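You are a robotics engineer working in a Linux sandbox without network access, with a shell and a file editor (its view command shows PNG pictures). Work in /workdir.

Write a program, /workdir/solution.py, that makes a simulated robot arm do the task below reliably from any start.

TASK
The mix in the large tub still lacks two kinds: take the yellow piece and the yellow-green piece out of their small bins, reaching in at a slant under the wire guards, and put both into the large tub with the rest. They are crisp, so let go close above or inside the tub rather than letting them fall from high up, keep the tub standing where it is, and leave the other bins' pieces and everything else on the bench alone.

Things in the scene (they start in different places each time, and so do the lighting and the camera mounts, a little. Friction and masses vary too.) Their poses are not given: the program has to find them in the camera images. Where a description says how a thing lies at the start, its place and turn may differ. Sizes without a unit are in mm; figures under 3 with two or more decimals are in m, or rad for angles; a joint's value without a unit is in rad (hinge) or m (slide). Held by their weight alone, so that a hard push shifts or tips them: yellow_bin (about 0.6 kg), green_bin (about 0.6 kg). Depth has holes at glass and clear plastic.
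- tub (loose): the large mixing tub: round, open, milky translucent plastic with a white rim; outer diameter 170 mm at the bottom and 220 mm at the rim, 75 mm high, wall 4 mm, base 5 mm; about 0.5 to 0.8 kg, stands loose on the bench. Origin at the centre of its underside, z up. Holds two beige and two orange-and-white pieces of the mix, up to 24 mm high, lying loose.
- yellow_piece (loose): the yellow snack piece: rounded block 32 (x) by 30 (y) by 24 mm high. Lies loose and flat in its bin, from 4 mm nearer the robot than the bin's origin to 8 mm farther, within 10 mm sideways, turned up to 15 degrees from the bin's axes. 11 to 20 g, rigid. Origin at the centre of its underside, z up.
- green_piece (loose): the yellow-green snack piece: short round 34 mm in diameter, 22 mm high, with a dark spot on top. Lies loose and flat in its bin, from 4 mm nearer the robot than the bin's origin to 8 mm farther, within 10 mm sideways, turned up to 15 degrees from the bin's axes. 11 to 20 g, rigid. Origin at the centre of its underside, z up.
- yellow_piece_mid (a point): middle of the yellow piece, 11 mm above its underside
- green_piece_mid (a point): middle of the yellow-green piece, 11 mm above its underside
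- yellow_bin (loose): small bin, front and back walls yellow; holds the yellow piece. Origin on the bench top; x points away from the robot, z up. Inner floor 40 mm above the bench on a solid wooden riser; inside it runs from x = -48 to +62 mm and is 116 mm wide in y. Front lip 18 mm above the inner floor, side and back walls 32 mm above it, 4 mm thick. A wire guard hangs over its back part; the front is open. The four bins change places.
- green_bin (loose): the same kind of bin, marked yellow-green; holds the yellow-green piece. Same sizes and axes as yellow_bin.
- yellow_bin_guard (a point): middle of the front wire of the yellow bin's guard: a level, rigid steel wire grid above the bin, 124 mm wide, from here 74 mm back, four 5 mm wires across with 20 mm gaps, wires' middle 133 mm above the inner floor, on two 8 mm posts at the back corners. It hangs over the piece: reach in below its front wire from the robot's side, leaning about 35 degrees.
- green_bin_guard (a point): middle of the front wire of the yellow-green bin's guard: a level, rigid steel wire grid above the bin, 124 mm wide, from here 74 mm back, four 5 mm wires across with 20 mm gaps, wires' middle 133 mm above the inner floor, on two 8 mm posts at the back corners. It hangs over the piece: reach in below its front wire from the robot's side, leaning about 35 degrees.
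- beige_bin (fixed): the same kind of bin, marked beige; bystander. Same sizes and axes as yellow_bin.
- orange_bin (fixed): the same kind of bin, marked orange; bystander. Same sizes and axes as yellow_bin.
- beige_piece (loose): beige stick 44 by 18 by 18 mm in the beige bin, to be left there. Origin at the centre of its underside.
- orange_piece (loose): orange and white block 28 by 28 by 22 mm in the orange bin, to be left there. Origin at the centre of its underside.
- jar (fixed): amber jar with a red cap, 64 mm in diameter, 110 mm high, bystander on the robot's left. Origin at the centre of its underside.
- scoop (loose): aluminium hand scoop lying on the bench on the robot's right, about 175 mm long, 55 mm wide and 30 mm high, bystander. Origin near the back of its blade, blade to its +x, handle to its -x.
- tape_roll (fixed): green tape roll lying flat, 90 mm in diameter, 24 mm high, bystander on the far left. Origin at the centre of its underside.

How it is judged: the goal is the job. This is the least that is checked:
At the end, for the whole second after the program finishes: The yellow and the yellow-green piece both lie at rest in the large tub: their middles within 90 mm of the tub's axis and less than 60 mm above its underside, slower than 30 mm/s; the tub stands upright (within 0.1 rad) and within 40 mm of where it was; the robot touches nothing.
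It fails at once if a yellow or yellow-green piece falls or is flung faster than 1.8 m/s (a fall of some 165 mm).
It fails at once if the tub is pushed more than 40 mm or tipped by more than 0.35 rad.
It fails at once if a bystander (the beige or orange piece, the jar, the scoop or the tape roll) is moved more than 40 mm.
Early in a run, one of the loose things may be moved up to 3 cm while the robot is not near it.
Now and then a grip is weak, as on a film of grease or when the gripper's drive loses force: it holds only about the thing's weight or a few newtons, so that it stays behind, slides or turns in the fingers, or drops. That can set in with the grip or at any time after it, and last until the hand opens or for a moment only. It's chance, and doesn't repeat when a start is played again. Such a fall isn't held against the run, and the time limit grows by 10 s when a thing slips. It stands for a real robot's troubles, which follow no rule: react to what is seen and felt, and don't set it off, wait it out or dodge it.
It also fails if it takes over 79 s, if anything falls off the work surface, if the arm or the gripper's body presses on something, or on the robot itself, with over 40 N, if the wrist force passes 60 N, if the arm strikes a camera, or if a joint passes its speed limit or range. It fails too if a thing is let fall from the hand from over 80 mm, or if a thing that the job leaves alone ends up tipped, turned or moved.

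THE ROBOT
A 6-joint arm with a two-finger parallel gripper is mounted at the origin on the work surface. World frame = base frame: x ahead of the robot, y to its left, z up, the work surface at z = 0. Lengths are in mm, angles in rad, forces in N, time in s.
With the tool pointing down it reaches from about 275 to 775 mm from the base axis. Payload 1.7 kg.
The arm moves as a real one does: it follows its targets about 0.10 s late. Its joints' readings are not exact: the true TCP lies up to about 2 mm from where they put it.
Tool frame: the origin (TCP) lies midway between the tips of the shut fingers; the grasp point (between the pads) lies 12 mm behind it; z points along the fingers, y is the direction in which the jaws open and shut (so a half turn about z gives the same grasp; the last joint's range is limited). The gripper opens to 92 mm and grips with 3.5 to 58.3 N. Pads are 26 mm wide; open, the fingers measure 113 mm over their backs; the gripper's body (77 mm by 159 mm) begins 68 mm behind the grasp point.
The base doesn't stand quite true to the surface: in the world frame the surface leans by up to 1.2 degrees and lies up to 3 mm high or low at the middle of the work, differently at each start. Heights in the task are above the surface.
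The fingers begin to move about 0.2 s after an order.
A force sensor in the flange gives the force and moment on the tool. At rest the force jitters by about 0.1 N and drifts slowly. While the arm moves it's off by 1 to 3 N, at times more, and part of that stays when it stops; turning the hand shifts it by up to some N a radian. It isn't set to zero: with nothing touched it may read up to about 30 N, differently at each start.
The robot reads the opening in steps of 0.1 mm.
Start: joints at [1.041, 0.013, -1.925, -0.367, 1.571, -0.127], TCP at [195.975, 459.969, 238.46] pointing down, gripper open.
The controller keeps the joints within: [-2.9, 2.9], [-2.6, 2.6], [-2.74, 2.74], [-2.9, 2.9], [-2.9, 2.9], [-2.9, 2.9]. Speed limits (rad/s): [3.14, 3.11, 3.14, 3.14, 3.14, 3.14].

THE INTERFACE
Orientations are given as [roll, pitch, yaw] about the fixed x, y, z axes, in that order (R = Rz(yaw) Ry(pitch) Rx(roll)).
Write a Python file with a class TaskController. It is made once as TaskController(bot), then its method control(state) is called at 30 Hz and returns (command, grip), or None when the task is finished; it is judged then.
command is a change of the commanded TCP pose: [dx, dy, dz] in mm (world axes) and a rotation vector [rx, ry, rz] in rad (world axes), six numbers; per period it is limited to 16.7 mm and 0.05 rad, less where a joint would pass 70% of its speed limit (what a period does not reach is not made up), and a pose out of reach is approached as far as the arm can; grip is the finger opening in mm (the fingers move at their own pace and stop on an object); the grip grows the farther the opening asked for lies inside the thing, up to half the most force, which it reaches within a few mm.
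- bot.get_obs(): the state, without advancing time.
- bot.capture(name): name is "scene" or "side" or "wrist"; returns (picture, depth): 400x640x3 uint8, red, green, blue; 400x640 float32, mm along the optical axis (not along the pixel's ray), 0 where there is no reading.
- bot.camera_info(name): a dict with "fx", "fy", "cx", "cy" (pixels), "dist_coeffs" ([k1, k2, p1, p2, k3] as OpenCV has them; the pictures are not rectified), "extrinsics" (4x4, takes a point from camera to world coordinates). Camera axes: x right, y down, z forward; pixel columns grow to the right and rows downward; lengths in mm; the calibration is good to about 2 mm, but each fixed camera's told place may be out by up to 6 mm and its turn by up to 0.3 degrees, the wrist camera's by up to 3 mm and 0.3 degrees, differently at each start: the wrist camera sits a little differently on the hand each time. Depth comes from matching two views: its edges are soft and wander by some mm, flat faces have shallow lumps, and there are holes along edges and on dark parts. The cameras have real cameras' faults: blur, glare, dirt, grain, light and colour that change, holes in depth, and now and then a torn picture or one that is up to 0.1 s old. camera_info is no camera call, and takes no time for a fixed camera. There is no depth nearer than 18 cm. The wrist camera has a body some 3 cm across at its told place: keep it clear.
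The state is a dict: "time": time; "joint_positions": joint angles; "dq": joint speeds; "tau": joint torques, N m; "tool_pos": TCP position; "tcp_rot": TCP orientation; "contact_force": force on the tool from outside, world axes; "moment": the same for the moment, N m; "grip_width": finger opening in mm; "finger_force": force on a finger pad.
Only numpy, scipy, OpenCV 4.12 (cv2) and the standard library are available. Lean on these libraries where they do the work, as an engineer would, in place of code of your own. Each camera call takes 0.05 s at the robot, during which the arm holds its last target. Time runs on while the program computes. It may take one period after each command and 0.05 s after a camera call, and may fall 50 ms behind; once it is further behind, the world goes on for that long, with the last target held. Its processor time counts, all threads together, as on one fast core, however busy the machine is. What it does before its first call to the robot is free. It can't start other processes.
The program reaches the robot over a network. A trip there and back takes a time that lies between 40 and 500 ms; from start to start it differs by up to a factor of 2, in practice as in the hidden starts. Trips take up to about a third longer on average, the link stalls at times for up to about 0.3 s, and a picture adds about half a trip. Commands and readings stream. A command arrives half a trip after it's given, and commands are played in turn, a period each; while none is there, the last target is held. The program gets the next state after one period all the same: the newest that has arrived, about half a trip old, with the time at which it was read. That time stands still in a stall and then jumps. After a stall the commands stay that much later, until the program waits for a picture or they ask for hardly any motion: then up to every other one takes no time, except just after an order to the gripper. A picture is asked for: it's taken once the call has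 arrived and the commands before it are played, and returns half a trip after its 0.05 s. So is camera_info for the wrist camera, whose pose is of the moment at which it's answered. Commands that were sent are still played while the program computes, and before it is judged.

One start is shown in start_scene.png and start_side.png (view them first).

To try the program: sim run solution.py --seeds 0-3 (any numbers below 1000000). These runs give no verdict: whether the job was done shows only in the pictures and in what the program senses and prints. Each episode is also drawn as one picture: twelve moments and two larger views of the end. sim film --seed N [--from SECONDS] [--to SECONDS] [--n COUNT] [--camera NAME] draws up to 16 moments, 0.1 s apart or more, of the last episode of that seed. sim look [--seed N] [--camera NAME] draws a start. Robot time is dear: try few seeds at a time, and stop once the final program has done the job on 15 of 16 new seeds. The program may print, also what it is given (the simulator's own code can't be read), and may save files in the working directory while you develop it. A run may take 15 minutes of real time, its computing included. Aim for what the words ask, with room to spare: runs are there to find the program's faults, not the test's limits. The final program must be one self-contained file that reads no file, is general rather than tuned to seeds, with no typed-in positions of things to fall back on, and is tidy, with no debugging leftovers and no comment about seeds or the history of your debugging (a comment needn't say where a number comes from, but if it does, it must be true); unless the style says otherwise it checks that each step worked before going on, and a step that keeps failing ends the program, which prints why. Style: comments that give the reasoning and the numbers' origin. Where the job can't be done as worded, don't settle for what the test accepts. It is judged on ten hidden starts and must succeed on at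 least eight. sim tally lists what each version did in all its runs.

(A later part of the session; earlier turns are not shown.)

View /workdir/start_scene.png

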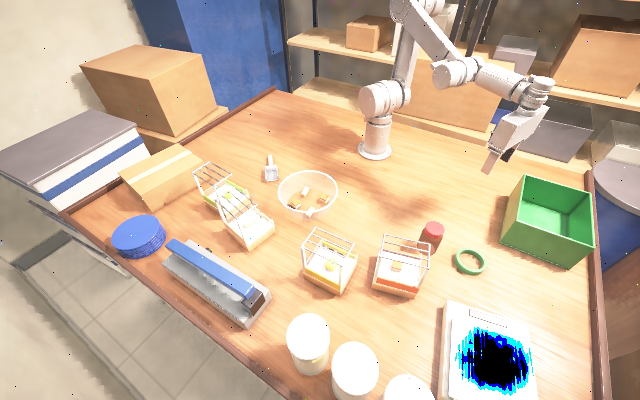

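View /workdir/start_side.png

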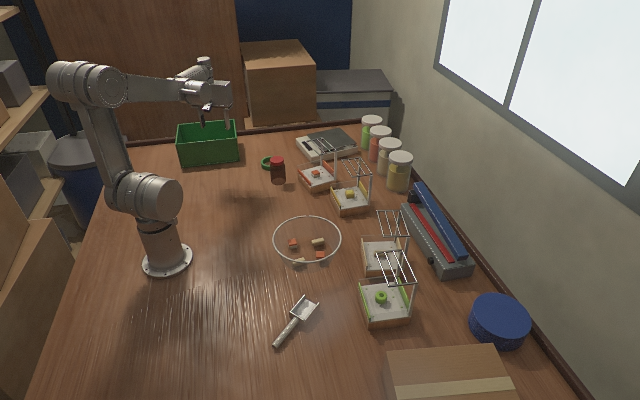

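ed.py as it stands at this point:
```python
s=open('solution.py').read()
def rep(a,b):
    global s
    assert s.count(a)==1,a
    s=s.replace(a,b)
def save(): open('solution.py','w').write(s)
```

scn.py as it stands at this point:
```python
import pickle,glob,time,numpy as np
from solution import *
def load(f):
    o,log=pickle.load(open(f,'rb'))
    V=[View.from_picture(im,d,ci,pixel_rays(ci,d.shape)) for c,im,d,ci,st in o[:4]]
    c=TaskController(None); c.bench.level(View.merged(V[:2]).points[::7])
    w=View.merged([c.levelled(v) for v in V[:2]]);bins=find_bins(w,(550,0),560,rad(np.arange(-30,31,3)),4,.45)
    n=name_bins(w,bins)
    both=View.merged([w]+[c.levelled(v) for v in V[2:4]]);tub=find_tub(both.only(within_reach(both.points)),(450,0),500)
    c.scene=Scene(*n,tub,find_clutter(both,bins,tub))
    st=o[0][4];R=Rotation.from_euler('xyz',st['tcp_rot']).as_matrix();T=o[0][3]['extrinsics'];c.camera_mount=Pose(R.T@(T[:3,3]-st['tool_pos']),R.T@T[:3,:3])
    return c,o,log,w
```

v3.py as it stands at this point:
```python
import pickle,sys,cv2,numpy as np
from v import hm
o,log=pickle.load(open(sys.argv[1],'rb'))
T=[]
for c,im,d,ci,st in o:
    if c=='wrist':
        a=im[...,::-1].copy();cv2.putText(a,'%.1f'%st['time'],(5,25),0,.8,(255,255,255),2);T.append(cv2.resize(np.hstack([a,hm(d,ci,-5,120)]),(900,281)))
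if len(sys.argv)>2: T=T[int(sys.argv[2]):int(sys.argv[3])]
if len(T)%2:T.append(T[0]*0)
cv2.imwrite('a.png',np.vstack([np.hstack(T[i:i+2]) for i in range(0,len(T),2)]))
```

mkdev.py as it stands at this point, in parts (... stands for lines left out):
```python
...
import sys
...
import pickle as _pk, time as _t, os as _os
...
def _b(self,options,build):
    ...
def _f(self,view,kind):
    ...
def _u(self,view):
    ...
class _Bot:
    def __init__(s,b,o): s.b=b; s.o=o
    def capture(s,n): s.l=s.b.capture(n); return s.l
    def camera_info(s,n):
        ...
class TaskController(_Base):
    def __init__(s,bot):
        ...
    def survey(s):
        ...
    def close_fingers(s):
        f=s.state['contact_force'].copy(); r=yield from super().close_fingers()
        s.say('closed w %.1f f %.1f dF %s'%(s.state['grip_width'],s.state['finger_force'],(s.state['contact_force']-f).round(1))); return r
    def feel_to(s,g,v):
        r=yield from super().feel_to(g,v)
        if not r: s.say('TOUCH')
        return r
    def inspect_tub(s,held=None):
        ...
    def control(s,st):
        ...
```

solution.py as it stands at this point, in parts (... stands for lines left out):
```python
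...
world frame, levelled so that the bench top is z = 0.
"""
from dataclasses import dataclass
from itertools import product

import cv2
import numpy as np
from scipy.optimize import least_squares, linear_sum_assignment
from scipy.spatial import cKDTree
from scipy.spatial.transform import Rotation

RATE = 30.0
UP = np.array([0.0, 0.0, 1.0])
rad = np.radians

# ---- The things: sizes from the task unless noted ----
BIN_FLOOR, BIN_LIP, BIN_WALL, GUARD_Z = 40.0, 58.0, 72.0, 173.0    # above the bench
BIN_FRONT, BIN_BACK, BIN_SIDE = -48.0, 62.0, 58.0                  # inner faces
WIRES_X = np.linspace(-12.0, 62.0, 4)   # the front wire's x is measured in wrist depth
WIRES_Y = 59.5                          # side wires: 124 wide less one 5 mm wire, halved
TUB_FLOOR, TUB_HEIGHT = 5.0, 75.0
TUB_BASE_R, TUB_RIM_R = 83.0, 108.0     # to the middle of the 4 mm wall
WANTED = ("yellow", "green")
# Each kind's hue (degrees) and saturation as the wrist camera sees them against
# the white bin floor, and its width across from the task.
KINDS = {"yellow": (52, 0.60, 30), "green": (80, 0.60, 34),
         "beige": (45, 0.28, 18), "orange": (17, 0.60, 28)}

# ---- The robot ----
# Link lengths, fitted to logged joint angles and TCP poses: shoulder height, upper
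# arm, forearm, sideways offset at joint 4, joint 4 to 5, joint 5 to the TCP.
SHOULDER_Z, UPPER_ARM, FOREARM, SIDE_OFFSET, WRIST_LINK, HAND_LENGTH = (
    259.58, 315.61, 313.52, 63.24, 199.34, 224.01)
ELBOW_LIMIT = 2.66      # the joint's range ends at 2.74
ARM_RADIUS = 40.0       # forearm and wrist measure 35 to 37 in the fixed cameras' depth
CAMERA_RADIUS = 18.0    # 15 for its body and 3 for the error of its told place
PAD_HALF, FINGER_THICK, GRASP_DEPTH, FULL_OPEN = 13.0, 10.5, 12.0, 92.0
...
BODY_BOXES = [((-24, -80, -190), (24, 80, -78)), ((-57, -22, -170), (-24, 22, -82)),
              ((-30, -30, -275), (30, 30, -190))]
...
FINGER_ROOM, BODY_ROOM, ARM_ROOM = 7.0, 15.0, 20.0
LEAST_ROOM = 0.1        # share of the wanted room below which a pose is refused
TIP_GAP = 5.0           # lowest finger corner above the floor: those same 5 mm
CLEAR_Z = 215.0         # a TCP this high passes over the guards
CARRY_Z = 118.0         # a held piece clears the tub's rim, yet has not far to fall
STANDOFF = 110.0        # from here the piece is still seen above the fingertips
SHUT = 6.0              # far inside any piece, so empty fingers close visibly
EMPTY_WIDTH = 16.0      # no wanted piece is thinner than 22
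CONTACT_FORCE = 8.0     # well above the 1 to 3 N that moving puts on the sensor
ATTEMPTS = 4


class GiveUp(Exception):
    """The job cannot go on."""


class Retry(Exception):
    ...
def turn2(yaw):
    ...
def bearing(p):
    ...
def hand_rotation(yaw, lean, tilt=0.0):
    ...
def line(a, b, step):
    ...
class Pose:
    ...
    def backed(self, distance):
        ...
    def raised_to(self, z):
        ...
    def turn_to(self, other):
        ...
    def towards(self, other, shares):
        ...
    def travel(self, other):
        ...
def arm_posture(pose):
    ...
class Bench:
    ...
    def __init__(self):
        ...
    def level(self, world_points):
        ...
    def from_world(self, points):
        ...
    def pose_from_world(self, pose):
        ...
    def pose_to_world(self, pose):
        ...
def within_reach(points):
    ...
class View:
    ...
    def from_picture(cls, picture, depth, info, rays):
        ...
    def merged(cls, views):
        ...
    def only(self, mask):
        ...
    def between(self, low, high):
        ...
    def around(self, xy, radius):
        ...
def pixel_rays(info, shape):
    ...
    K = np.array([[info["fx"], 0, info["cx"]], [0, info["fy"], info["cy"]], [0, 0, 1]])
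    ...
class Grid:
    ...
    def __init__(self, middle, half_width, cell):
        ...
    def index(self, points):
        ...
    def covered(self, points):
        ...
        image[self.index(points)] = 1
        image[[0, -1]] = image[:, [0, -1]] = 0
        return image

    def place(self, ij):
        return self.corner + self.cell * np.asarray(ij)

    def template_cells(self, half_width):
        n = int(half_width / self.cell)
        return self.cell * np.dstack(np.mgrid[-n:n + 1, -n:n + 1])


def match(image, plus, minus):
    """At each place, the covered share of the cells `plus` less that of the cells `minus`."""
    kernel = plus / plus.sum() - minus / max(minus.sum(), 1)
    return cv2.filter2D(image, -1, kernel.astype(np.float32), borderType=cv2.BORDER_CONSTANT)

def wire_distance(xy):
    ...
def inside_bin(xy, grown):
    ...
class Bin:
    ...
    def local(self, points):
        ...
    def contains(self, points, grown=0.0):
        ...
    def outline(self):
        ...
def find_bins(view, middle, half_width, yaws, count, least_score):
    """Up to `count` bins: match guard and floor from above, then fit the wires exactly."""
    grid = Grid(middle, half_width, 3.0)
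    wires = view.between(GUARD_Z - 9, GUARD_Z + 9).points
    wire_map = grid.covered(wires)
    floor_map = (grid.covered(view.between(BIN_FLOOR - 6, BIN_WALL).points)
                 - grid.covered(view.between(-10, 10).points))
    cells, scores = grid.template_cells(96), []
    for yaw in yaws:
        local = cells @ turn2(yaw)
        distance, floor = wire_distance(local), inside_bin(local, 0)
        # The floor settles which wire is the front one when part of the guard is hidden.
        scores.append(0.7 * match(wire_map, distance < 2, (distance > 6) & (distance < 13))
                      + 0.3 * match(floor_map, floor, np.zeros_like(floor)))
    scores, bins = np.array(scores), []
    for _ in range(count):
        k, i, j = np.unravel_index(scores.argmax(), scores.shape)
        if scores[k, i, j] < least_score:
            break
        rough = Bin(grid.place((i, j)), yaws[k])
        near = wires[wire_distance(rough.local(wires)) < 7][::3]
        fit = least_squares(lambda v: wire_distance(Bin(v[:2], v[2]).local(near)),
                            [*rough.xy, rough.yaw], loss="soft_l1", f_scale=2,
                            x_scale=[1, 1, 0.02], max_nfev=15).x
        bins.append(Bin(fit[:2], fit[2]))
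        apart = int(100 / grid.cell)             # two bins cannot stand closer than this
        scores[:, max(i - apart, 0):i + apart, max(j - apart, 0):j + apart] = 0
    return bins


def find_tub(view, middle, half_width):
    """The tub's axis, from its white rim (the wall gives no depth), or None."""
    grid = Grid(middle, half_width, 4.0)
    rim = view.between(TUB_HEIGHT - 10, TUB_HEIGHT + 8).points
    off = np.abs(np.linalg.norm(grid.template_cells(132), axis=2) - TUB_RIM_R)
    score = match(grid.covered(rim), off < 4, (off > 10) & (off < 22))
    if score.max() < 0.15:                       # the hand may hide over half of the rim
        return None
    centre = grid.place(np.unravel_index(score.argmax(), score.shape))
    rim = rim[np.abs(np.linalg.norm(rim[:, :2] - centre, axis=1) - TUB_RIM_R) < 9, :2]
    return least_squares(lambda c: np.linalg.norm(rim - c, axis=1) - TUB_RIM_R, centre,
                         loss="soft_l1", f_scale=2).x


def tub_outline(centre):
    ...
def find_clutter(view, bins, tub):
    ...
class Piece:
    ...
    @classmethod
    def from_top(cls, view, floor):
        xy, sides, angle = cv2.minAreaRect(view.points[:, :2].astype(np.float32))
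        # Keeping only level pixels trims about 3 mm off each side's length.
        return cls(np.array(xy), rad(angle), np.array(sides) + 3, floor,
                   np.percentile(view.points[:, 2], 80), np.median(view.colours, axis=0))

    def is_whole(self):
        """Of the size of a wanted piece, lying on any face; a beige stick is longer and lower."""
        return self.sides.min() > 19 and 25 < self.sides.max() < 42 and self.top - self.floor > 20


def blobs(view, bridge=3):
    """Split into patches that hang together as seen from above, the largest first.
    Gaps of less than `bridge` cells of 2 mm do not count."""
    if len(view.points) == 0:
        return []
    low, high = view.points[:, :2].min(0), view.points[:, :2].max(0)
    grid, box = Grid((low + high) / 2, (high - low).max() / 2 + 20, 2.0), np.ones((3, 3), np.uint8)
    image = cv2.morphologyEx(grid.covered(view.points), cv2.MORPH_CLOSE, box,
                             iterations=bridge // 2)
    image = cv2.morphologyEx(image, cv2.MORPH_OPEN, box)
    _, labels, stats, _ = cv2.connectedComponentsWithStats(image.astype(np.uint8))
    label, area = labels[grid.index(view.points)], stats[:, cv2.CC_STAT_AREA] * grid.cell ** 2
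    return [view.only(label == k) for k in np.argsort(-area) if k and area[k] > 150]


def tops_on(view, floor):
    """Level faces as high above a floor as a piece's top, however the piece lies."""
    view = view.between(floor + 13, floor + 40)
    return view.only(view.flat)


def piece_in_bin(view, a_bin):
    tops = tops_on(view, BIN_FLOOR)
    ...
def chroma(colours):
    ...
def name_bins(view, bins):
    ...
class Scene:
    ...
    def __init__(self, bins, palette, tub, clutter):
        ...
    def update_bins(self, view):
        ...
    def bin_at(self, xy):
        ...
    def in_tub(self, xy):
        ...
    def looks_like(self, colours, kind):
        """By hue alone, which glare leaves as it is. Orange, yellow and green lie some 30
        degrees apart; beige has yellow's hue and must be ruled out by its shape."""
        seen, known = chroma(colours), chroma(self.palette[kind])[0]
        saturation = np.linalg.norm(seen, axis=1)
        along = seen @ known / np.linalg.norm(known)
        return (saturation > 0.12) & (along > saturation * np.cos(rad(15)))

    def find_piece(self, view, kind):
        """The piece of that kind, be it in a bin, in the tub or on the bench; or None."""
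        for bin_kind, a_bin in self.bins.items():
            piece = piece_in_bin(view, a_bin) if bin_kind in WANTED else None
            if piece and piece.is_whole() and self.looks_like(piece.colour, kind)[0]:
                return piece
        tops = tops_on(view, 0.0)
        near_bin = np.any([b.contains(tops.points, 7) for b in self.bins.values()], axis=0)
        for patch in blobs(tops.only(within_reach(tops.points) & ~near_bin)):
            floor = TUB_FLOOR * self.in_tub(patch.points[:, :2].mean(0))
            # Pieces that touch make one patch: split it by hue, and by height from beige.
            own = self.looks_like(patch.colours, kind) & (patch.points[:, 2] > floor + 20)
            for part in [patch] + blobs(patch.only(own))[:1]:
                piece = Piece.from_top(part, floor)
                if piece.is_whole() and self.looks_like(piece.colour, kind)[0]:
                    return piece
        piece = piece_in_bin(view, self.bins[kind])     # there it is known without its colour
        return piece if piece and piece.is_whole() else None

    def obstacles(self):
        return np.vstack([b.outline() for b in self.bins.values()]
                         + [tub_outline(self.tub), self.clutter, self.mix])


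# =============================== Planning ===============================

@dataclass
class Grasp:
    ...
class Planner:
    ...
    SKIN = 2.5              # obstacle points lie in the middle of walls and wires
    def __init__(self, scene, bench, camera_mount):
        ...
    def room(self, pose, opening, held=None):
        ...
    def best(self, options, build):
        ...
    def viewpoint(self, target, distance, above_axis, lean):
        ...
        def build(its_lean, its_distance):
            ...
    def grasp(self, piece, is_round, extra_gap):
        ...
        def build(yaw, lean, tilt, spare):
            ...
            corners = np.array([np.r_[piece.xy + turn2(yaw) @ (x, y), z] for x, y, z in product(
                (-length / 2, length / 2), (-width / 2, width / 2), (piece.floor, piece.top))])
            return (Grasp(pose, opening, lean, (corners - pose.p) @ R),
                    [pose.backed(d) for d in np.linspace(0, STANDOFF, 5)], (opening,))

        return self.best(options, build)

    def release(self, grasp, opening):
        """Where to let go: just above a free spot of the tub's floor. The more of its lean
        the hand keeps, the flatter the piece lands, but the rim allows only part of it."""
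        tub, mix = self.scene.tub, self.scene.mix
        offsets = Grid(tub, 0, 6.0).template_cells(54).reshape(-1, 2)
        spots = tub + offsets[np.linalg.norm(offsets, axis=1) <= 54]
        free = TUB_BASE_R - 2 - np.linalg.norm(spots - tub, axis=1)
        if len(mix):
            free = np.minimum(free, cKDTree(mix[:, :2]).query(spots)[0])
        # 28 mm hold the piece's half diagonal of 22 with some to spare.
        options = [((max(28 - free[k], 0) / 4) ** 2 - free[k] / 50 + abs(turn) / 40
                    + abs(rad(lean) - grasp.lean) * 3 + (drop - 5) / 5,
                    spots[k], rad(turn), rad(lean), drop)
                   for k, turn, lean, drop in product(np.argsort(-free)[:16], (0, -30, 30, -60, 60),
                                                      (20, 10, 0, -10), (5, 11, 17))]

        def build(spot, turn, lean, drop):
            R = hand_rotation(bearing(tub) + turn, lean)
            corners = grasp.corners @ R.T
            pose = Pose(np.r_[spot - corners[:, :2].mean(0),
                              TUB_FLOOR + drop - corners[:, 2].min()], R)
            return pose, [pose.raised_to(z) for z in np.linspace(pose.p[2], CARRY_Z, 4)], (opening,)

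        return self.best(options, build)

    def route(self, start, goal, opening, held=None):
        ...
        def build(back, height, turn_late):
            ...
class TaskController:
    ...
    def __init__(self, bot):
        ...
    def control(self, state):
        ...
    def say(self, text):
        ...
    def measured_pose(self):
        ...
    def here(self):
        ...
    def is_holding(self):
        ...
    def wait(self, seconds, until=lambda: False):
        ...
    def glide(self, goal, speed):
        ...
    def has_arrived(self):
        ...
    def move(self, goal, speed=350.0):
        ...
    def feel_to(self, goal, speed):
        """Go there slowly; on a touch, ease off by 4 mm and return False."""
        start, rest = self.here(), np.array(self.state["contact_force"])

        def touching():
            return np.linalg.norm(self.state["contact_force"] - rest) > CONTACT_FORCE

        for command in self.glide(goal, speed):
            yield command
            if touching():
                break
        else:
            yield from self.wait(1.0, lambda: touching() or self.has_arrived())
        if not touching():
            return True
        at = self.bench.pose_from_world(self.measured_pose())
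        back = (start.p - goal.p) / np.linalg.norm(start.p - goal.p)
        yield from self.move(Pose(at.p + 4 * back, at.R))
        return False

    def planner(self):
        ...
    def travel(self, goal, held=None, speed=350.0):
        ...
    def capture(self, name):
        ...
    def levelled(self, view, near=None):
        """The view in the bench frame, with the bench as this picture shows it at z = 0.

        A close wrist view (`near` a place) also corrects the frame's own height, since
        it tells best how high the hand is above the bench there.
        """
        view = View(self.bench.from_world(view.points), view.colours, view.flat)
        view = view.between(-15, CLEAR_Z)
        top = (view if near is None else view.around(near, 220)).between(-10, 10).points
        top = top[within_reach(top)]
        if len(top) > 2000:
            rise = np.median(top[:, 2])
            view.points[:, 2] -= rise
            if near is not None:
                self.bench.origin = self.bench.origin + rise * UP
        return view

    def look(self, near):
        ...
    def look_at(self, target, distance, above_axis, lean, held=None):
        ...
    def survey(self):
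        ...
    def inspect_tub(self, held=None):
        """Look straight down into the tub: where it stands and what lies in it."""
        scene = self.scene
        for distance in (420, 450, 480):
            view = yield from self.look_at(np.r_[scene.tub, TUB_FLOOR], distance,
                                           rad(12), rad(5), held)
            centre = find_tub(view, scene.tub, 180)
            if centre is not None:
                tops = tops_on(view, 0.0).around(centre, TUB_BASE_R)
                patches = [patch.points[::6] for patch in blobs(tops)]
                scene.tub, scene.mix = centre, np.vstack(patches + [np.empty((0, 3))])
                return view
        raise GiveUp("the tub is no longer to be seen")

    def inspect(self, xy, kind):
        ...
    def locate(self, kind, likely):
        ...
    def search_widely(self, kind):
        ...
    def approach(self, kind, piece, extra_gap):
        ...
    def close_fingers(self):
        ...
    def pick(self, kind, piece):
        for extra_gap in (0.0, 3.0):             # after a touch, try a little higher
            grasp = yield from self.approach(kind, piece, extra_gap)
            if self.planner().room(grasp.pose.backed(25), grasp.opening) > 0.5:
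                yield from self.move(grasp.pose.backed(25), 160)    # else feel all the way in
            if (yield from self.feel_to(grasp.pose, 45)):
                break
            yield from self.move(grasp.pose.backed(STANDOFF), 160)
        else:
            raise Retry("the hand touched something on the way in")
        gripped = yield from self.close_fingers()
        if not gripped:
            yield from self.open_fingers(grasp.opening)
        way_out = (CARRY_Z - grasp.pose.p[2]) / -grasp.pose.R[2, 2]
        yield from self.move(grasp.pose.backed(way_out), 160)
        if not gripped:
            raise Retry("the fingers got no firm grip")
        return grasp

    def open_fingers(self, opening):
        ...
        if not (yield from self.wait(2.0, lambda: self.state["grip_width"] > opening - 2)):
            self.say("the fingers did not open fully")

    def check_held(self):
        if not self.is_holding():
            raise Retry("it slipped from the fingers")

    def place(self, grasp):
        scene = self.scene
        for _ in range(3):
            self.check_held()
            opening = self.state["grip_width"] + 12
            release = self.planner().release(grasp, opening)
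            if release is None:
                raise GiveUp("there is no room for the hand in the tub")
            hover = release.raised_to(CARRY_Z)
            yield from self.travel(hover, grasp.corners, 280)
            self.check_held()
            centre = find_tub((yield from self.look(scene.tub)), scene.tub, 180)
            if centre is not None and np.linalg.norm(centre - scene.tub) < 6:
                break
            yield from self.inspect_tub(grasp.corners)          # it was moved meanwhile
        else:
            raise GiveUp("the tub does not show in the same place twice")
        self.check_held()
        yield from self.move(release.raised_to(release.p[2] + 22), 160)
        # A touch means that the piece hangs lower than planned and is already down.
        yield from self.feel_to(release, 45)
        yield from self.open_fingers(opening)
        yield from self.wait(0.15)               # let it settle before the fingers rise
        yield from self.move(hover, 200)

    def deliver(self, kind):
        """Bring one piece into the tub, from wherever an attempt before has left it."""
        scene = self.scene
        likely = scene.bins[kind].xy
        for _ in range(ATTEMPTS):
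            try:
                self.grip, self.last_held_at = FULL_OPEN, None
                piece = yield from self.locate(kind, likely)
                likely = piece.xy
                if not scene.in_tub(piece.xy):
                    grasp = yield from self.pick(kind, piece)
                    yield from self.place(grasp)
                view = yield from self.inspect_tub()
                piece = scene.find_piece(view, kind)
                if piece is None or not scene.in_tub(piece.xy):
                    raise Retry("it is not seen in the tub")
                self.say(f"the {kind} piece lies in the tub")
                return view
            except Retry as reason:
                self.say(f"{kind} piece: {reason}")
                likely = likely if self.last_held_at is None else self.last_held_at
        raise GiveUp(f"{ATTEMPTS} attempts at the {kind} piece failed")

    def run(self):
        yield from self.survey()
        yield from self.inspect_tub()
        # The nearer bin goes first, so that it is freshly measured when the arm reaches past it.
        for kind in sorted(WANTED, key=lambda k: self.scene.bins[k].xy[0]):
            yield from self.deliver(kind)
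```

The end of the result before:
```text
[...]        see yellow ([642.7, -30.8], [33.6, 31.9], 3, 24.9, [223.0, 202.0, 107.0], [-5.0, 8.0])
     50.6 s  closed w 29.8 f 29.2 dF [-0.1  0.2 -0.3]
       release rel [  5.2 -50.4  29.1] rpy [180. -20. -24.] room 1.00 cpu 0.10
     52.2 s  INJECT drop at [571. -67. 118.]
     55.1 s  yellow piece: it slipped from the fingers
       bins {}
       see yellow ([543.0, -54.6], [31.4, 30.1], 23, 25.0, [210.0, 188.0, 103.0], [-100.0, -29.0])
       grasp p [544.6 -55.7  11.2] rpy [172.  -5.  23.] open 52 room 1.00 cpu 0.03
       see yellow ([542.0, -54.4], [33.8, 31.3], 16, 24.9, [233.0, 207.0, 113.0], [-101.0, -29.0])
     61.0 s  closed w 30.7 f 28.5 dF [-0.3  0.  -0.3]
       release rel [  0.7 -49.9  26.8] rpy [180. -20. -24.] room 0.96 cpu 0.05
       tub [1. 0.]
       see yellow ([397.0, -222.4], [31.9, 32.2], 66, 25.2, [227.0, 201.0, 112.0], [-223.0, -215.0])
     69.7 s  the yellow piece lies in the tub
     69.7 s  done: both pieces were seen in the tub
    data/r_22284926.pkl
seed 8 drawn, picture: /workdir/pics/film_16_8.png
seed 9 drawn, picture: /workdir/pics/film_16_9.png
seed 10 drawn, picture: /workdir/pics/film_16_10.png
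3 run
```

```bash
cd /workdir; python3 - <<'E'
from ed import *
import ed
rep('''WANTED = ("yellow", "green")
''','''WANTED = ("yellow", "green")
# They are 24 and 22 high or more, however they lie. Yellow's bound is well above the
# 18 of the beige sticks, which have the same hue.
LEAST_HEIGHT = {"yellow": 21.5, "green": 19.0}
''')
a=ed.s.index('    def is_whole'); b=ed.s.index('def blobs(')
rep(ed.s[a:b],'''    def has_size_of(self, kind):
        """Lying on any face (22 to 34 across), or propped up askew."""
        return (self.sides.min() > 19 and 25 < self.sides.max() < 48
                and self.top - self.floor > LEAST_HEIGHT[kind])


''')
rep('''def tops_on(view, floor):
    """Level faces as high above a floor as a piece's top, however the piece lies."""
    view = view.between(floor + 13, floor + 40)''','''def tops_on(view, floor):
    """Level faces as high above a floor as a piece's top, even if it lies on another."""
    view = view.between(floor + 13, floor + 60)''')
a=ed.s.index('    def find_piece'); b=ed.s.index('    def obstacles')
rep(ed.s[a:b],'''    def find_piece(self, view, kind):
        """The piece of that kind, be it in a bin, in the tub or on the bench; or None."""
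        piece = piece_in_bin(view, self.bins[kind])     # there it is known without its colour
        if piece and piece.has_size_of(kind):
            return piece
        tops = tops_on(view, 0.0)
        near_bin = np.any([b.contains(tops.points, 7) for b in self.bins.values()], axis=0)
        places = [(tops.only(within_reach(tops.points) & ~near_bin), 0.0)]
        tops = tops_on(view, BIN_FLOOR)
        places += [(tops.only(b.contains(tops.points, -5)), BIN_FLOOR) for b in self.bins.values()]
        for tops, base in places:
            for patch in blobs(tops):
                floor = TUB_FLOOR if self.in_tub(patch.points[:, :2].mean(0)) else base
                # Pieces that touch make one patch: split it by hue and height.
                own = (self.looks_like(patch.colours, kind)
                       & (patch.points[:, 2] > floor + LEAST_HEIGHT[kind]))
                for part in [patch] + blobs(patch.only(own))[:1]:
                    piece = Piece.from_top(part, floor)
                    if piece.has_size_of(kind) and self.looks_like(piece.colour, kind)[0]:
                        return piece
        return None

''')
rep('''
    def template_cells(self, half_width):
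        n = int(half_width / self.cell)
        return self.cell * np.dstack(np.mgrid[-n:n + 1, -n:n + 1])
''','''

def cell_offsets(half_width, cell):
    """Where the cells of a square lie from its middle."""
    n = int(half_width / cell)
    return cell * np.dstack(np.mgrid[-n:n + 1, -n:n + 1])
''')
rep('grid.template_cells(96)','cell_offsets(96, grid.cell)')
rep('grid.template_cells(132)','cell_offsets(132, grid.cell)')
rep('Grid(tub, 0, 6.0).template_cells(54)','cell_offsets(54, 6.0)')
a=ed.s.index('    def feel_to'); b=ed.s.index('        if not touching():\n            return True')
rep(ed.s[a:b],'''    def feel_to(self, goal, stop=lambda: False):
        """Creep there, unless told to stop; on a touch, ease off by 4 mm and return False."""
        start, rest = self.here(), np.array(self.state["contact_force"])

        def touching():
            return np.linalg.norm(self.state["contact_force"] - rest) > CONTACT_FORCE

        for command in self.glide(goal, CREEP_SPEED):
            yield command
            if touching() or stop():
                break
        yield from self.wait(1.0, lambda: touching() or self.has_arrived())
''')
rep('ATTEMPTS = 4','CREEP_SPEED = 30.0      # mm/s: a touch is felt some 0.2 s late, so this overshoots by 6\nATTEMPTS = 4')
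rep('self.feel_to(grasp.pose, 45)','self.feel_to(grasp.pose)')
rep('''        # A touch means that the piece hangs lower than planned and is already down.
        yield from self.feel_to(release, 45)
        yield from self.open_fingers(opening)
''','''        # A touch means that the piece hangs lower than planned and is already down. Fingers
        # that close further mean that it has fallen out, and they must not press on it.
        yield from self.feel_to(release, lambda: self.state["grip_width"] < width - 5)
        yield from self.open_fingers(max(width, self.state["grip_width"]) + RELEASE_SPARE)
''')
rep('''            opening = self.state["grip_width"] + 12
            release = self.planner().release(grasp, opening)''','''            release = self.planner().release(grasp, self.state["grip_width"] + RELEASE_SPARE)''')
rep('''        self.check_held()
        yield from self.move(release.raised_to''','''        self.check_held()
        width = self.state["grip_width"]
        yield from self.move(release.raised_to''')
rep('EMPTY_WIDTH =','RELEASE_SPARE = 12.0    # opens enough to let go without sweeping the mix aside\nEMPTY_WIDTH =')
rep('''                return view
            except''','''                return
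            except''')
save()
s=open('mkdev.py').read().replace('def feel_to(s,g,v):','def feel_to(s,g,*v):').replace('feel_to(g,v)','feel_to(g,*v)')
open('mkdev.py','w').write(s)
E
cat > col.py <<'E'
from scn import *
import sys
A={k:[] for k in KINDS}
hs=lambda c:(round(float(np.degrees(np.arctan2(*chroma(c)[0][::-1])))),round(float(np.linalg.norm(chroma(c))),2))
for f in sorted(glob.glob('data/r_*')):
    c,o,log,w=load(f);sc=c.scene
    fl=w.between(36,44);white=np.median(fl.colours[np.any([b.contains(fl.points,-10) for b in sc.bins.values()],0)],0)
    for k,b in sc.bins.items():
        p=piece_in_bin(w,b);A[k].append((*hs(p.colour/white),p.sides.min()))
    dev={k:[] for k in WANTED}
    for n,im,d,ci,st in o[4:]:
        v=c.levelled(View.from_picture(im,d,ci,pixel_rays(ci,d.shape)))
        for k in WANTED:
            p=sc.find_piece(v,k)
            if p: dev[k].append(str(hs(p.colour)[0]-hs(sc.palette[k])[0])+('T' if sc.in_tub(p.xy) else ''))
    print(f,{k:hs(v)[0] for k,v in sc.palette.items()},*[k+': '+' '.join(v) for k,v in dev.items()])
for k in A: print(k,np.min(A[k],0),np.median(A[k],0),np.max(A[k],0))
E
python3 col.py
cat > hook2.txt <<'E'
    n=0
    def close_fingers_(s): pass
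    def pick(s,kind,piece):
        s.n+=1
        return (yield from super().pick(kind,piece))
    def approach(s,kind,piece,extra):
        g=yield from super().approach(kind,piece,extra)
        if s.n==1 and extra==0: g.pose=Pose(g.pose.p-[0,0,9],g.pose.R); s.say('INJECT 9 mm too low')
        if s.n==2: g.corners=g.corners+g.pose.R.T@[0,0,14]; s.say('INJECT piece hangs 14 mm lower')
        return g
E
python3 mkdev.py hook2.txt; sim run dev.py --seeds 11
```

```text
data/r_21639497.pkl {'beige': 34, 'yellow': 47, 'green': 79, 'orange': 14} yellow: 0 -1 -3T 2T -4T green: -1 0 0 -1T
data/r_21656971.pkl {'beige': 47, 'green': 84, 'yellow': 56, 'orange': 20} yellow: -1 -4 -2 -6 0T -2T green: 0 -1 0 -1 -3T
data/r_21841891.pkl {'beige': 72, 'yellow': 68, 'green': 97, 'orange': 20} yellow: -2 -5 0 -1 -7T green: -1 -1 -3T -3T
data/r_21846083.pkl {'beige': 42, 'yellow': 47, 'orange': 15, 'green': 86} yellow: 6 5 5T green: 0 -2 -3T -1T -3T
data/r_21913068.pkl {'beige': 40, 'orange': 18, 'yellow': 51, 'green': 81} yellow: -3 -2 -3 -3T green: 0 0 0T -1T 0T
data/r_21921428.pkl {'yellow': 50, 'orange': 20, 'beige': 41, 'green': 84} yellow: 3 3 3T 2T green: -1 -1 -1 -1 -2T
data/r_21998040.pkl {'orange': 18, 'green': 82, 'yellow': 50, 'beige': 42} yellow: 2 -1 0T 1T 0T green: -1 -1 -2 0 -1T
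data/r_22069475.pkl {'yellow': 41, 'orange': 16, 'beige': 36, 'green': 76} yellow: 8 2 6 4 2 3T green: -1 1 -2T -2T -2T
data/r_22259034.pkl {'beige': 31, 'yellow': 43, 'orange': 25, 'green': 75} yellow: -1 -1 0 0 0T green: 2 4 4 1 0 1T 1T
data/r_22266649.pkl {'green': 79, 'yellow': 43, 'beige': 34, 'orange': 15} yellow: 1 2 2 2 2 4 4T green: 1 -2 -1 2 -1 -1 -2T -1T -2T
data/r_22284926.pkl {'orange': 16, 'beige': 42, 'yellow': 49, 'green': 78} yellow: 1 0 -1 -2 -3T green: 0 1 0 0 0 0T 1T
yellow [48.          0.17       29.20377541] [52.          0.43       30.43333817] [56.          0.46       31.45702744]
green [82.          0.32       28.10105515] [87.          0.41       31.08370209] [94.          0.47       32.31438637]
beige [36.          0.11       18.01102161] [41.          0.21       19.72131157] [45.          0.22       21.04820824]
orange [13.          0.31       26.28618622] [16.          0.51       27.44482994] [28.          0.57       28.66875648]
seed 11: ran (45.69 s, 0.96 s of it while the program computed)
  peaks (forces smoothed over 0.04 s; joint_speed as a share of its limit): {'wrist_N': 9.81, 'joint_speed': 0.49}
  printed:
      4.0 s  bins {'yellow': ([622.0, 129.0], 0), 'orange': ([613.0, -85.0], -5), 'beige': ([604.0, -286.0], -3), 'green': ([582.0, 334.0], 21)} tub [ 405. -154.]
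       tub [-1. -1.]
       bins {'yellow': ([-2.0, 2.0], 1), 'green': ([-1.0, 1.0], 0)}
       see green ([582.2, 331.8], [32.7, 32.3], 22, 22.6, [181.0, 224.0, 123.0], [-0.0, -3.0])
       grasp p [588.7 334.2  52.5] rpy [180. -35.  21.] open 55 room 1.00 cpu 0.00
       see green ([582.0, 330.9], [33.5, 33.0], 49, 22.5, [170.0, 210.0, 117.0], [-1.0, -4.0])
     10.3 s  INJECT 9 mm too low
     13.3 s  TOUCH
       grasp p [588.7 334.2  55.5] rpy [180. -35.  21.] open 55 room 1.00 cpu 0.00
       see green ([582.6, 331.8], [33.4, 34.9], 3, 22.4, [178.0, 220.0, 122.0], [0.0, -4.0])
     18.6 s  closed w 33.1 f 29.2 dF [-0.3  0.3 -0. ]
       release rel [ 1.2 -8.8 27.4] rpy [180. -20. -21.] room 1.00 cpu 0.01
       tub [ 1. -0.]
       see green ([398.8, -161.5], [32.3, 32.4], 33, 22.5, [187.0, 229.0, 115.0], [-345.0, -401.0])
     28.7 s  the green piece lies in the tub
       bins {'yellow': ([1.0, 0.0], 0), 'green': ([2.0, 0.0], 1)}
       see yellow ([625.4, 132.1], [32.3, 31.6], 88, 24.9, [235.0, 228.0, 137.0], [4.0, 1.0])
       grasp p [632.3 131.8  52.5] rpy [180. -35.  -2.] open 54 room 1.00 cpu 0.01
       see yellow ([624.0, 132.6], [32.4, 33.1], 86, 24.9, [219.0, 213.0, 127.0], [3.0, 2.0])
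     32.2 s  INJECT piece hangs 14 mm lower
     35.5 s  closed w 30.9 f 29.0 dF [0.1 0.2 0.9]
       release rel [ 1.3 49.8 27.2] rpy [180.  10. -21.] room 0.91 cpu 0.69
       tub [-1.  1.]
       see yellow ([400.1, -105.0], [31.5, 36.2], 74, 35.5, [188.0, 181.0, 90.0], [-223.0, -234.0])
     44.0 s  the yellow piece lies in the tub
     44.0 s  done: both pieces were seen in the tub
    data/r_22452129.pkl
seed 11 drawn, picture: /workdir/pics/film_17_11.png
1 run
```

View /workdir/pics/film_17_11.png

```bash
cd /workdir; python3 - <<'E'
import pickle,numpy as np
o,log=pickle.load(open('data/r_22452129.pkl','rb'))
for a,b in ((12.2,13.4),(39.6,42)):
  L=[l for l in log if a<l[0]['time']<b];f0=L[0][0]['contact_force']
  for st,g,p in L[::3]: print(round(st['time'],2),st['tool_pos'].round(1),p.round(1),(st['contact_force']-f0).round(1),st['grip_width'],g)
E
python3 v3.py data/r_21846083.pkl 0 4; python3 v3.py data/r_22259034.pkl 0 2; cp a.png b.png;python3 v3.py data/r_21846083.pkl 0 4; sim tally
```

View /workdir/a.png

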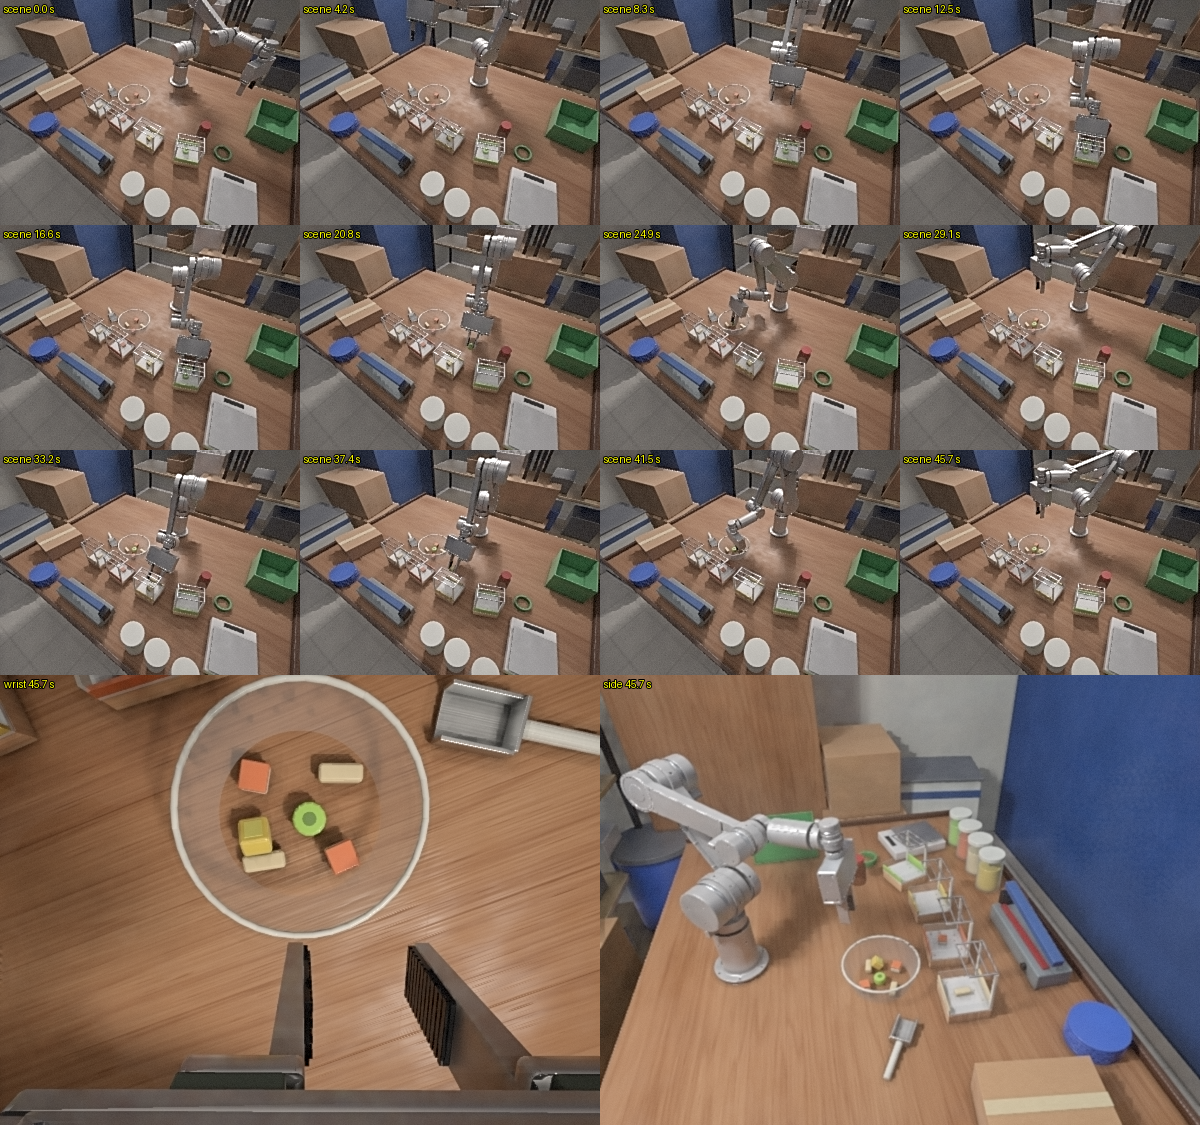

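```text
12.22 [578.4 331.2  54.4] [581.1 332.   48.3] [0. 0. 0.] 54.599999999999994 54.65911865234375
12.32 [579.8 331.7  52. ] [582.7 332.5  45.9] [ 0.4  0.2 -0.9] 54.599999999999994 54.65911865234375
12.42 [581.2 332.2  49.8] [584.2 333.1  43.6] [ 0.2  0.5 -0.3] 54.599999999999994 54.65911865234375
12.52 [582.7 332.7  47. ] [585.6 333.6  41.5] [-0.5  0.6 -1.2] 54.599999999999994 54.65911865234375
12.62 [584.4 333.3  44.3] [586.8 334.   39.7] [-0.3  0.4 -0.5] 54.599999999999994 54.65911865234375
12.72 [585.6 333.7  42.3] [587.7 334.3  38.4] [ 0.1  0.1 -0.8] 54.599999999999994 54.65911865234375
12.82 [587.5 334.6  41.9] [586.9 334.1  39.7] [-2.2 -0.5  6.4] 54.599999999999994 54.65911865234375
12.92 [588.8 335.2  41.8] [585.3 333.6  42.8] [-3.8 -0.1  8.6] 54.599999999999994 54.65911865234375
13.02 [588.8 335.2  41.8] [584.2 333.3  44.9] [0.  1.6 9.4] 54.599999999999994 54.65911865234375
13.11 [587.5 334.5  42. ] [584.1 333.3  45.1] [1.9 1.8 3. ] 54.599999999999994 54.65911865234375
13.22 [584.5 333.1  42.4] [584.1 333.3  45.1] [-0.4  0.2 -1. ] 54.599999999999994 54.65911865234375
13.32 [583.9 332.8  43.1] [583.9 333.2  45.3] [-0.   0.7 -1.1] 54.599999999999994 54.65911865234375
39.61 [ 404.8 -103.6   78.7] [ 405.2 -104.2   49.4] [0. 0. 0.] 30.9 6.0
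39.71 [ 407.1 -104.5   74.8] [ 405.2 -104.2   46.1] [0.6 0.  2.5] 30.9 6.0
39.81 [ 408.1 -104.9   63.3] [ 405.2 -104.2   46.1] [1.3 0.6 0.4] 30.9 6.0
39.91 [ 406.  -104.1   51.2] [ 405.2 -104.2   46.1] [ 0.2 -1.   0.5] 30.9 6.0
40.01 [ 405.3 -103.8   46.6] [ 405.2 -104.2   46.1] [ 1.5 -0.1  0.8] 30.9 6.0
40.1 [ 405.7 -104.2   46.9] [ 405.2 -104.2   45.7] [ 1.2 -0.4  1.3] 30.9 6.0
40.21 [ 405.9 -104.3   46.9] [ 405.2 -104.2   44.5] [ 1.  -0.3  0.6] 30.9 6.0
40.3 [ 406.  -104.3   47. ] [ 405.2 -104.2   42.7] [1.2 0.1 0.8] 30.9 6.0
40.41 [ 406.3 -104.4   46.7] [ 405.3 -104.2   40.3] [0.6 0.  1. ] 30.9 6.0
40.51 [ 406.1 -104.3   44.5] [ 405.3 -104.3   37.5] [1.4 0.1 0.9] 30.9 6.0
40.61 [ 405.7 -104.2   41.4] [ 405.3 -104.3   34.6] [ 1.7 -0.8  1.4] 30.9 6.0
40.71 [ 405.5 -104.1   38.3] [ 405.3 -104.3   31.7] [ 0.8 -0.8  1.5] 30.9 6.0
40.8 [ 405.4 -104.1   35.4] [ 405.3 -104.3   29. ] [ 1.  -1.1  1.1] 30.9 6.0
40.9 [ 405.4 -104.1   32.4] [ 405.3 -104.4   26.8] [ 1.2 -0.4  2.1] 30.9 6.0
41.0 [ 405.4 -104.1   29.7] [ 405.4 -104.4   25.2] [ 0.9 -0.7  1.9] 30.9 6.0
41.11 [ 405.4 -104.1   27.2] [ 405.4 -104.4   24.2] [ 1.5 -0.8  1.4] 30.9 6.0
41.21 [ 405.4 -104.1   25.6] [ 405.4 -104.4   24.1] [ 1.7 -1.1  1. ] 30.9 6.0
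41.31 [ 405.4 -104.1   24.6] [ 405.4 -104.4   24.1] [ 1.5 -1.3  1.5] 30.9 42.9
41.41 [ 405.4 -104.1   24.5] [ 405.4 -104.4   24.1] [ 1.7 -1.3  1.4] 30.9 42.9
41.51 [ 405.5 -104.1   24.5] [ 405.4 -104.4   24.1] [ 1.3 -1.3  1.1] 30.9 42.9
41.61 [ 405.4 -104.2   24.5] [ 405.4 -104.4   24.1] [ 1.5 -1.2  1.6] 31.95 42.9
41.7 [ 405.4 -104.3   24.5] [ 405.4 -104.4   24.1] [ 1.3 -1.2  1.3] 40.949999999999996 42.9
41.81 [ 405.4 -104.3   24.5] [ 405.4 -104.4   24.1] [ 1.6 -0.7  1.3] 42.74999999999999 42.9
41.9 [ 405.4 -104.3   24.5] [ 405.3 -104.4   25.9] [ 1.4 -0.8  1.3] 42.89999999999999 42.9
version 1, probe.py: 2 runs, on seeds 0-1; peak wrist force 0 N, highest fall 0 mm, largest shift of a thing to be left alone 0 mm
version 2, probe2.py: 3 runs, on seeds 2-4; peak wrist force 3 N, highest fall 0 mm, largest shift of a thing to be left alone 0 mm
version 3, dev.py: 2 runs, on seeds 3-4; peak wrist force 2 N, highest fall 9 mm, largest shift of a thing to be left alone 0 mm
version 4, dev.py: 6 runs, on seeds 6-7,12-13,18,26; peak wrist force 2 N, highest fall 9 mm, largest shift of a thing to be left alone 0 mm
version 5, dev.py: 3 runs, on seeds 8-10; peak wrist force 2 N, highest fall 142 mm, largest shift of a thing to be left alone 0 mm
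version 6, dev.py: 1 runs, on seeds 11; peak wrist force 10 N, highest fall 2 mm, largest shift of a thing to be left alone 2 mm
The program as it stands hasn't run.
```

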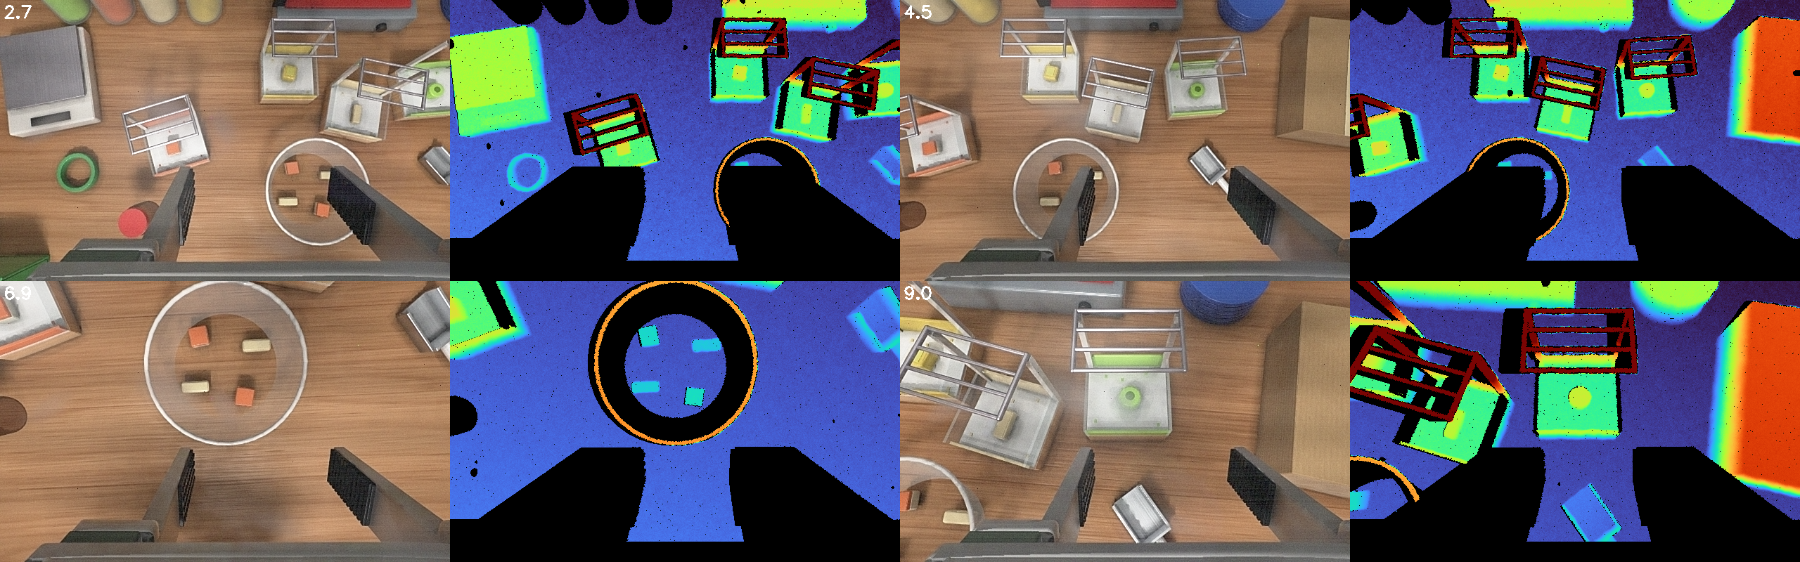

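```bash
cd /workdir; python3 - <<'E'
from ed import *
import ed
a=ed.s.index("# Each kind's hue"); b=ed.s.index('# ---- The robot')
rep(ed.s[a:b],'''FOOTPRINT = {"yellow": 21.0, "green": 17.0}     # radius that holds it, corners being rounded
# Each kind's hue (degrees) and saturation against the white bin floor, and its width
# across: medians of what the wrist camera measures in differing light.
KINDS = {"yellow": (52, 0.43, 30), "green": (87, 0.41, 31),
         "beige": (41, 0.21, 20), "orange": (16, 0.51, 27)}

''')
a=ed.s.index("    def release(self"); b=ed.s.index('        def build(spot, turn')
rep(ed.s[a:b],'''    def tub_spots(self, kind, later_kind):
        """Spots on the tub's floor, and the gap that the piece would have round it at each,
        or the later piece at the best spot then left, if that is less."""
        tub, mix = self.scene.tub, self.scene.mix
        offsets = cell_offsets(56, 4.0).reshape(-1, 2)
        spots = tub + offsets[np.linalg.norm(offsets, axis=1) <= 56]
        free = TUB_BASE_R - 2 - np.linalg.norm(spots - tub, axis=1)
        if len(mix):
            free = np.minimum(free, cKDTree(mix[:, :2]).query(spots)[0])
        gap = free - FOOTPRINT[kind]
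        if later_kind:
            left = np.minimum(free, cdist(spots, spots) - FOOTPRINT[kind]).max(axis=1)
            # The small share of its own gap settles ties.
            gap = np.minimum(gap, left - FOOTPRINT[later_kind]) + gap / 20
        return spots, gap

    def release(self, grasp, opening, kind, later_kind):
        """Where to let go: just above a free spot of the tub's floor. The more of its lean
        the hand keeps, the flatter the piece lands, but the rim allows only part of it."""
        tub = self.scene.tub
        spots, gap = self.tub_spots(kind, later_kind)
        options = [((max(12 - gap[k], 0) / 4) ** 2 + abs(turn) / 40
                    + ((rad(lean) - grasp.lean) / rad(20)) ** 2 + (drop - 5) / 5,
                    spots[k], rad(turn), rad(lean), drop)
                   for k, turn, lean, drop in product(np.argsort(-gap)[:24], (0, -30, 30, -60, 60),
                                                      (25, 18, 10, 0, -10), (5, 11, 17))]

''')
rep('from scipy.spatial import cKDTree\n','from scipy.spatial import cKDTree\nfrom scipy.spatial.distance import cdist\n')
rep('patch.points[::6]','patch.points[::3]')
rep('def place(self, grasp):','def place(self, grasp, kind, later_kind):')
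rep('''            release = self.planner().release(grasp, self.state["grip_width"] + RELEASE_SPARE)''','''            opening = self.state["grip_width"] + RELEASE_SPARE
            release = self.planner().release(grasp, opening, kind, later_kind)''')
rep('def deliver(self, kind):','def deliver(self, kind, later_kind=None):')
rep('self.place(grasp)','self.place(grasp, kind, later_kind)')
rep('''        for kind in sorted(WANTED, key=lambda k: self.scene.bins[k].xy[0]):
            yield from self.deliver(kind)
''','''        first, second = sorted(WANTED, key=lambda kind: self.scene.bins[kind].xy[0])
        yield from self.deliver(first, second)
        yield from self.deliver(second)
''')
save()
E
cat > rel.py <<'E'
from scn import *
for f in sorted(glob.glob('data/r_*')):
    c,o,log,w=load(f);sc=c.scene;n,im,d,ci,st=o[4]
    v=c.levelled(View.from_picture(im,d,ci,pixel_rays(ci,d.shape)));sc.tub=find_tub(v,sc.tub,180)
    mix=np.vstack([p.points[::3] for p in blobs(tops_on(v,0).around(sc.tub,83))]);out=[]
    for order in (WANTED,WANTED[::-1]):
        sc.mix=mix
        for k,l in (order,(order[1],None)):
            P=c.planner();g=P.grasp(piece_in_bin(w,sc.bins[k]),k=='green',0);t=time.process_time();r=P.release(g,44,k,l);t=time.process_time()-t
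            C=r.p+g.corners@r.R.T;xy=C[:,:2].mean(0)
            out.append('%s r%2.0f gap%3.0f lean%3.0f drop%2.0f room%.1f %.1fs'%(k[0],np.linalg.norm(xy-sc.tub),cKDTree(sc.mix[:,:2]).query(xy)[0]-FOOTPRINT[k],np.degrees(np.arcsin(r.R[2,0])),C[:,2].min()-5,P.room(r,44),t))
            o_=cell_offsets(18,2).reshape(-1,2);o_=o_[np.linalg.norm(o_,axis=1)<FOOTPRINT[k]-2];sc.mix=np.vstack([sc.mix,np.c_[xy+o_,np.full(len(o_),29)]])
    print(' | '.join(out))
E
python3 rel.py
```

```text
y r 0 gap 13 lean 25 drop 5 room1.0 0.1s | g r51 gap 11 lean 18 drop17 room0.9 1.1s | g r 0 gap 17 lean 25 drop 5 room1.0 0.0s | y r49 gap 10 lean 18 drop17 room1.0 0.3s
y r 4 gap  9 lean 25 drop 5 room0.9 0.2s | g r47 gap  9 lean 18 drop17 room1.0 0.4s | g r45 gap 10 lean 18 drop 5 room1.0 0.2s | y r 6 gap 11 lean 25 drop11 room1.0 0.1s
y r 4 gap 11 lean 25 drop 5 room1.0 0.0s | g r53 gap  8 lean 18 drop17 room1.0 1.1s | g r46 gap 10 lean 18 drop11 room1.0 0.2s | y r 4 gap 11 lean 25 drop 5 room1.0 0.1s
y r 4 gap 13 lean 18 drop 5 room1.0 0.1s | g r49 gap 13 lean 18 drop17 room1.0 0.9s | g r 0 gap 20 lean 25 drop 5 room1.0 0.0s | y r49 gap  9 lean 10 drop17 room1.0 0.7s
y r 4 gap 16 lean 25 drop 5 room1.0 0.1s | g r52 gap 15 lean 18 drop17 room1.0 0.7s | g r 4 gap 22 lean 18 drop 5 room1.0 0.2s | y r48 gap 10 lean 18 drop17 room1.0 0.3s
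y r 9 gap 10 lean 18 drop 5 room1.0 0.2s | g r40 gap  9 lean 25 drop11 room0.9 0.2s | g r40 gap  9 lean 25 drop 5 room1.0 0.0s | y r 9 gap 10 lean 18 drop 5 room1.0 0.2s
y r 9 gap 17 lean 18 drop 5 room1.0 0.1s | g r43 gap 15 lean 18 drop11 room1.0 0.2s | g r43 gap 15 lean 18 drop 5 room1.0 0.1s | y r 9 gap 15 lean 18 drop 5 room1.0 0.2s
y r 0 gap 19 lean 25 drop 5 room0.9 0.1s | g r52 gap 13 lean 18 drop17 room0.9 0.8s | g r38 gap 11 lean 18 drop 5 room0.9 0.2s | y r 9 gap 10 lean 18 drop 5 room0.9 0.2s
y r 4 gap 18 lean 25 drop 5 room1.0 0.0s | g r47 gap 13 lean 18 drop11 room1.0 0.6s | g r11 gap 18 lean 18 drop 5 room1.0 0.1s | y r47 gap  9 lean 10 drop 5 room0.9 0.1s
y r 4 gap 11 lean 18 drop 5 room0.9 0.1s | g r52 gap 13 lean 25 drop17 room1.0 0.7s | g r44 gap 12 lean 18 drop11 room1.0 0.8s | y r 8 gap  8 lean 18 drop 5 room1.0 0.1s
y r 9 gap 15 lean 18 drop 5 room1.0 0.1s | g r48 gap 11 lean 18 drop11 room1.0 0.3s | g r16 gap 15 lean 18 drop 5 room1.0 0.1s | y r48 gap 12 lean 10 drop 5 room1.0 0.1s
y r 6 gap 19 lean 18 drop 5 room1.0 0.1s | g r53 gap 12 lean 18 drop17 room0.9 0.8s | g r 6 gap 23 lean 18 drop 5 room1.0 0.1s | y r49 gap 11 lean 18 drop17 room1.0 0.2s
```

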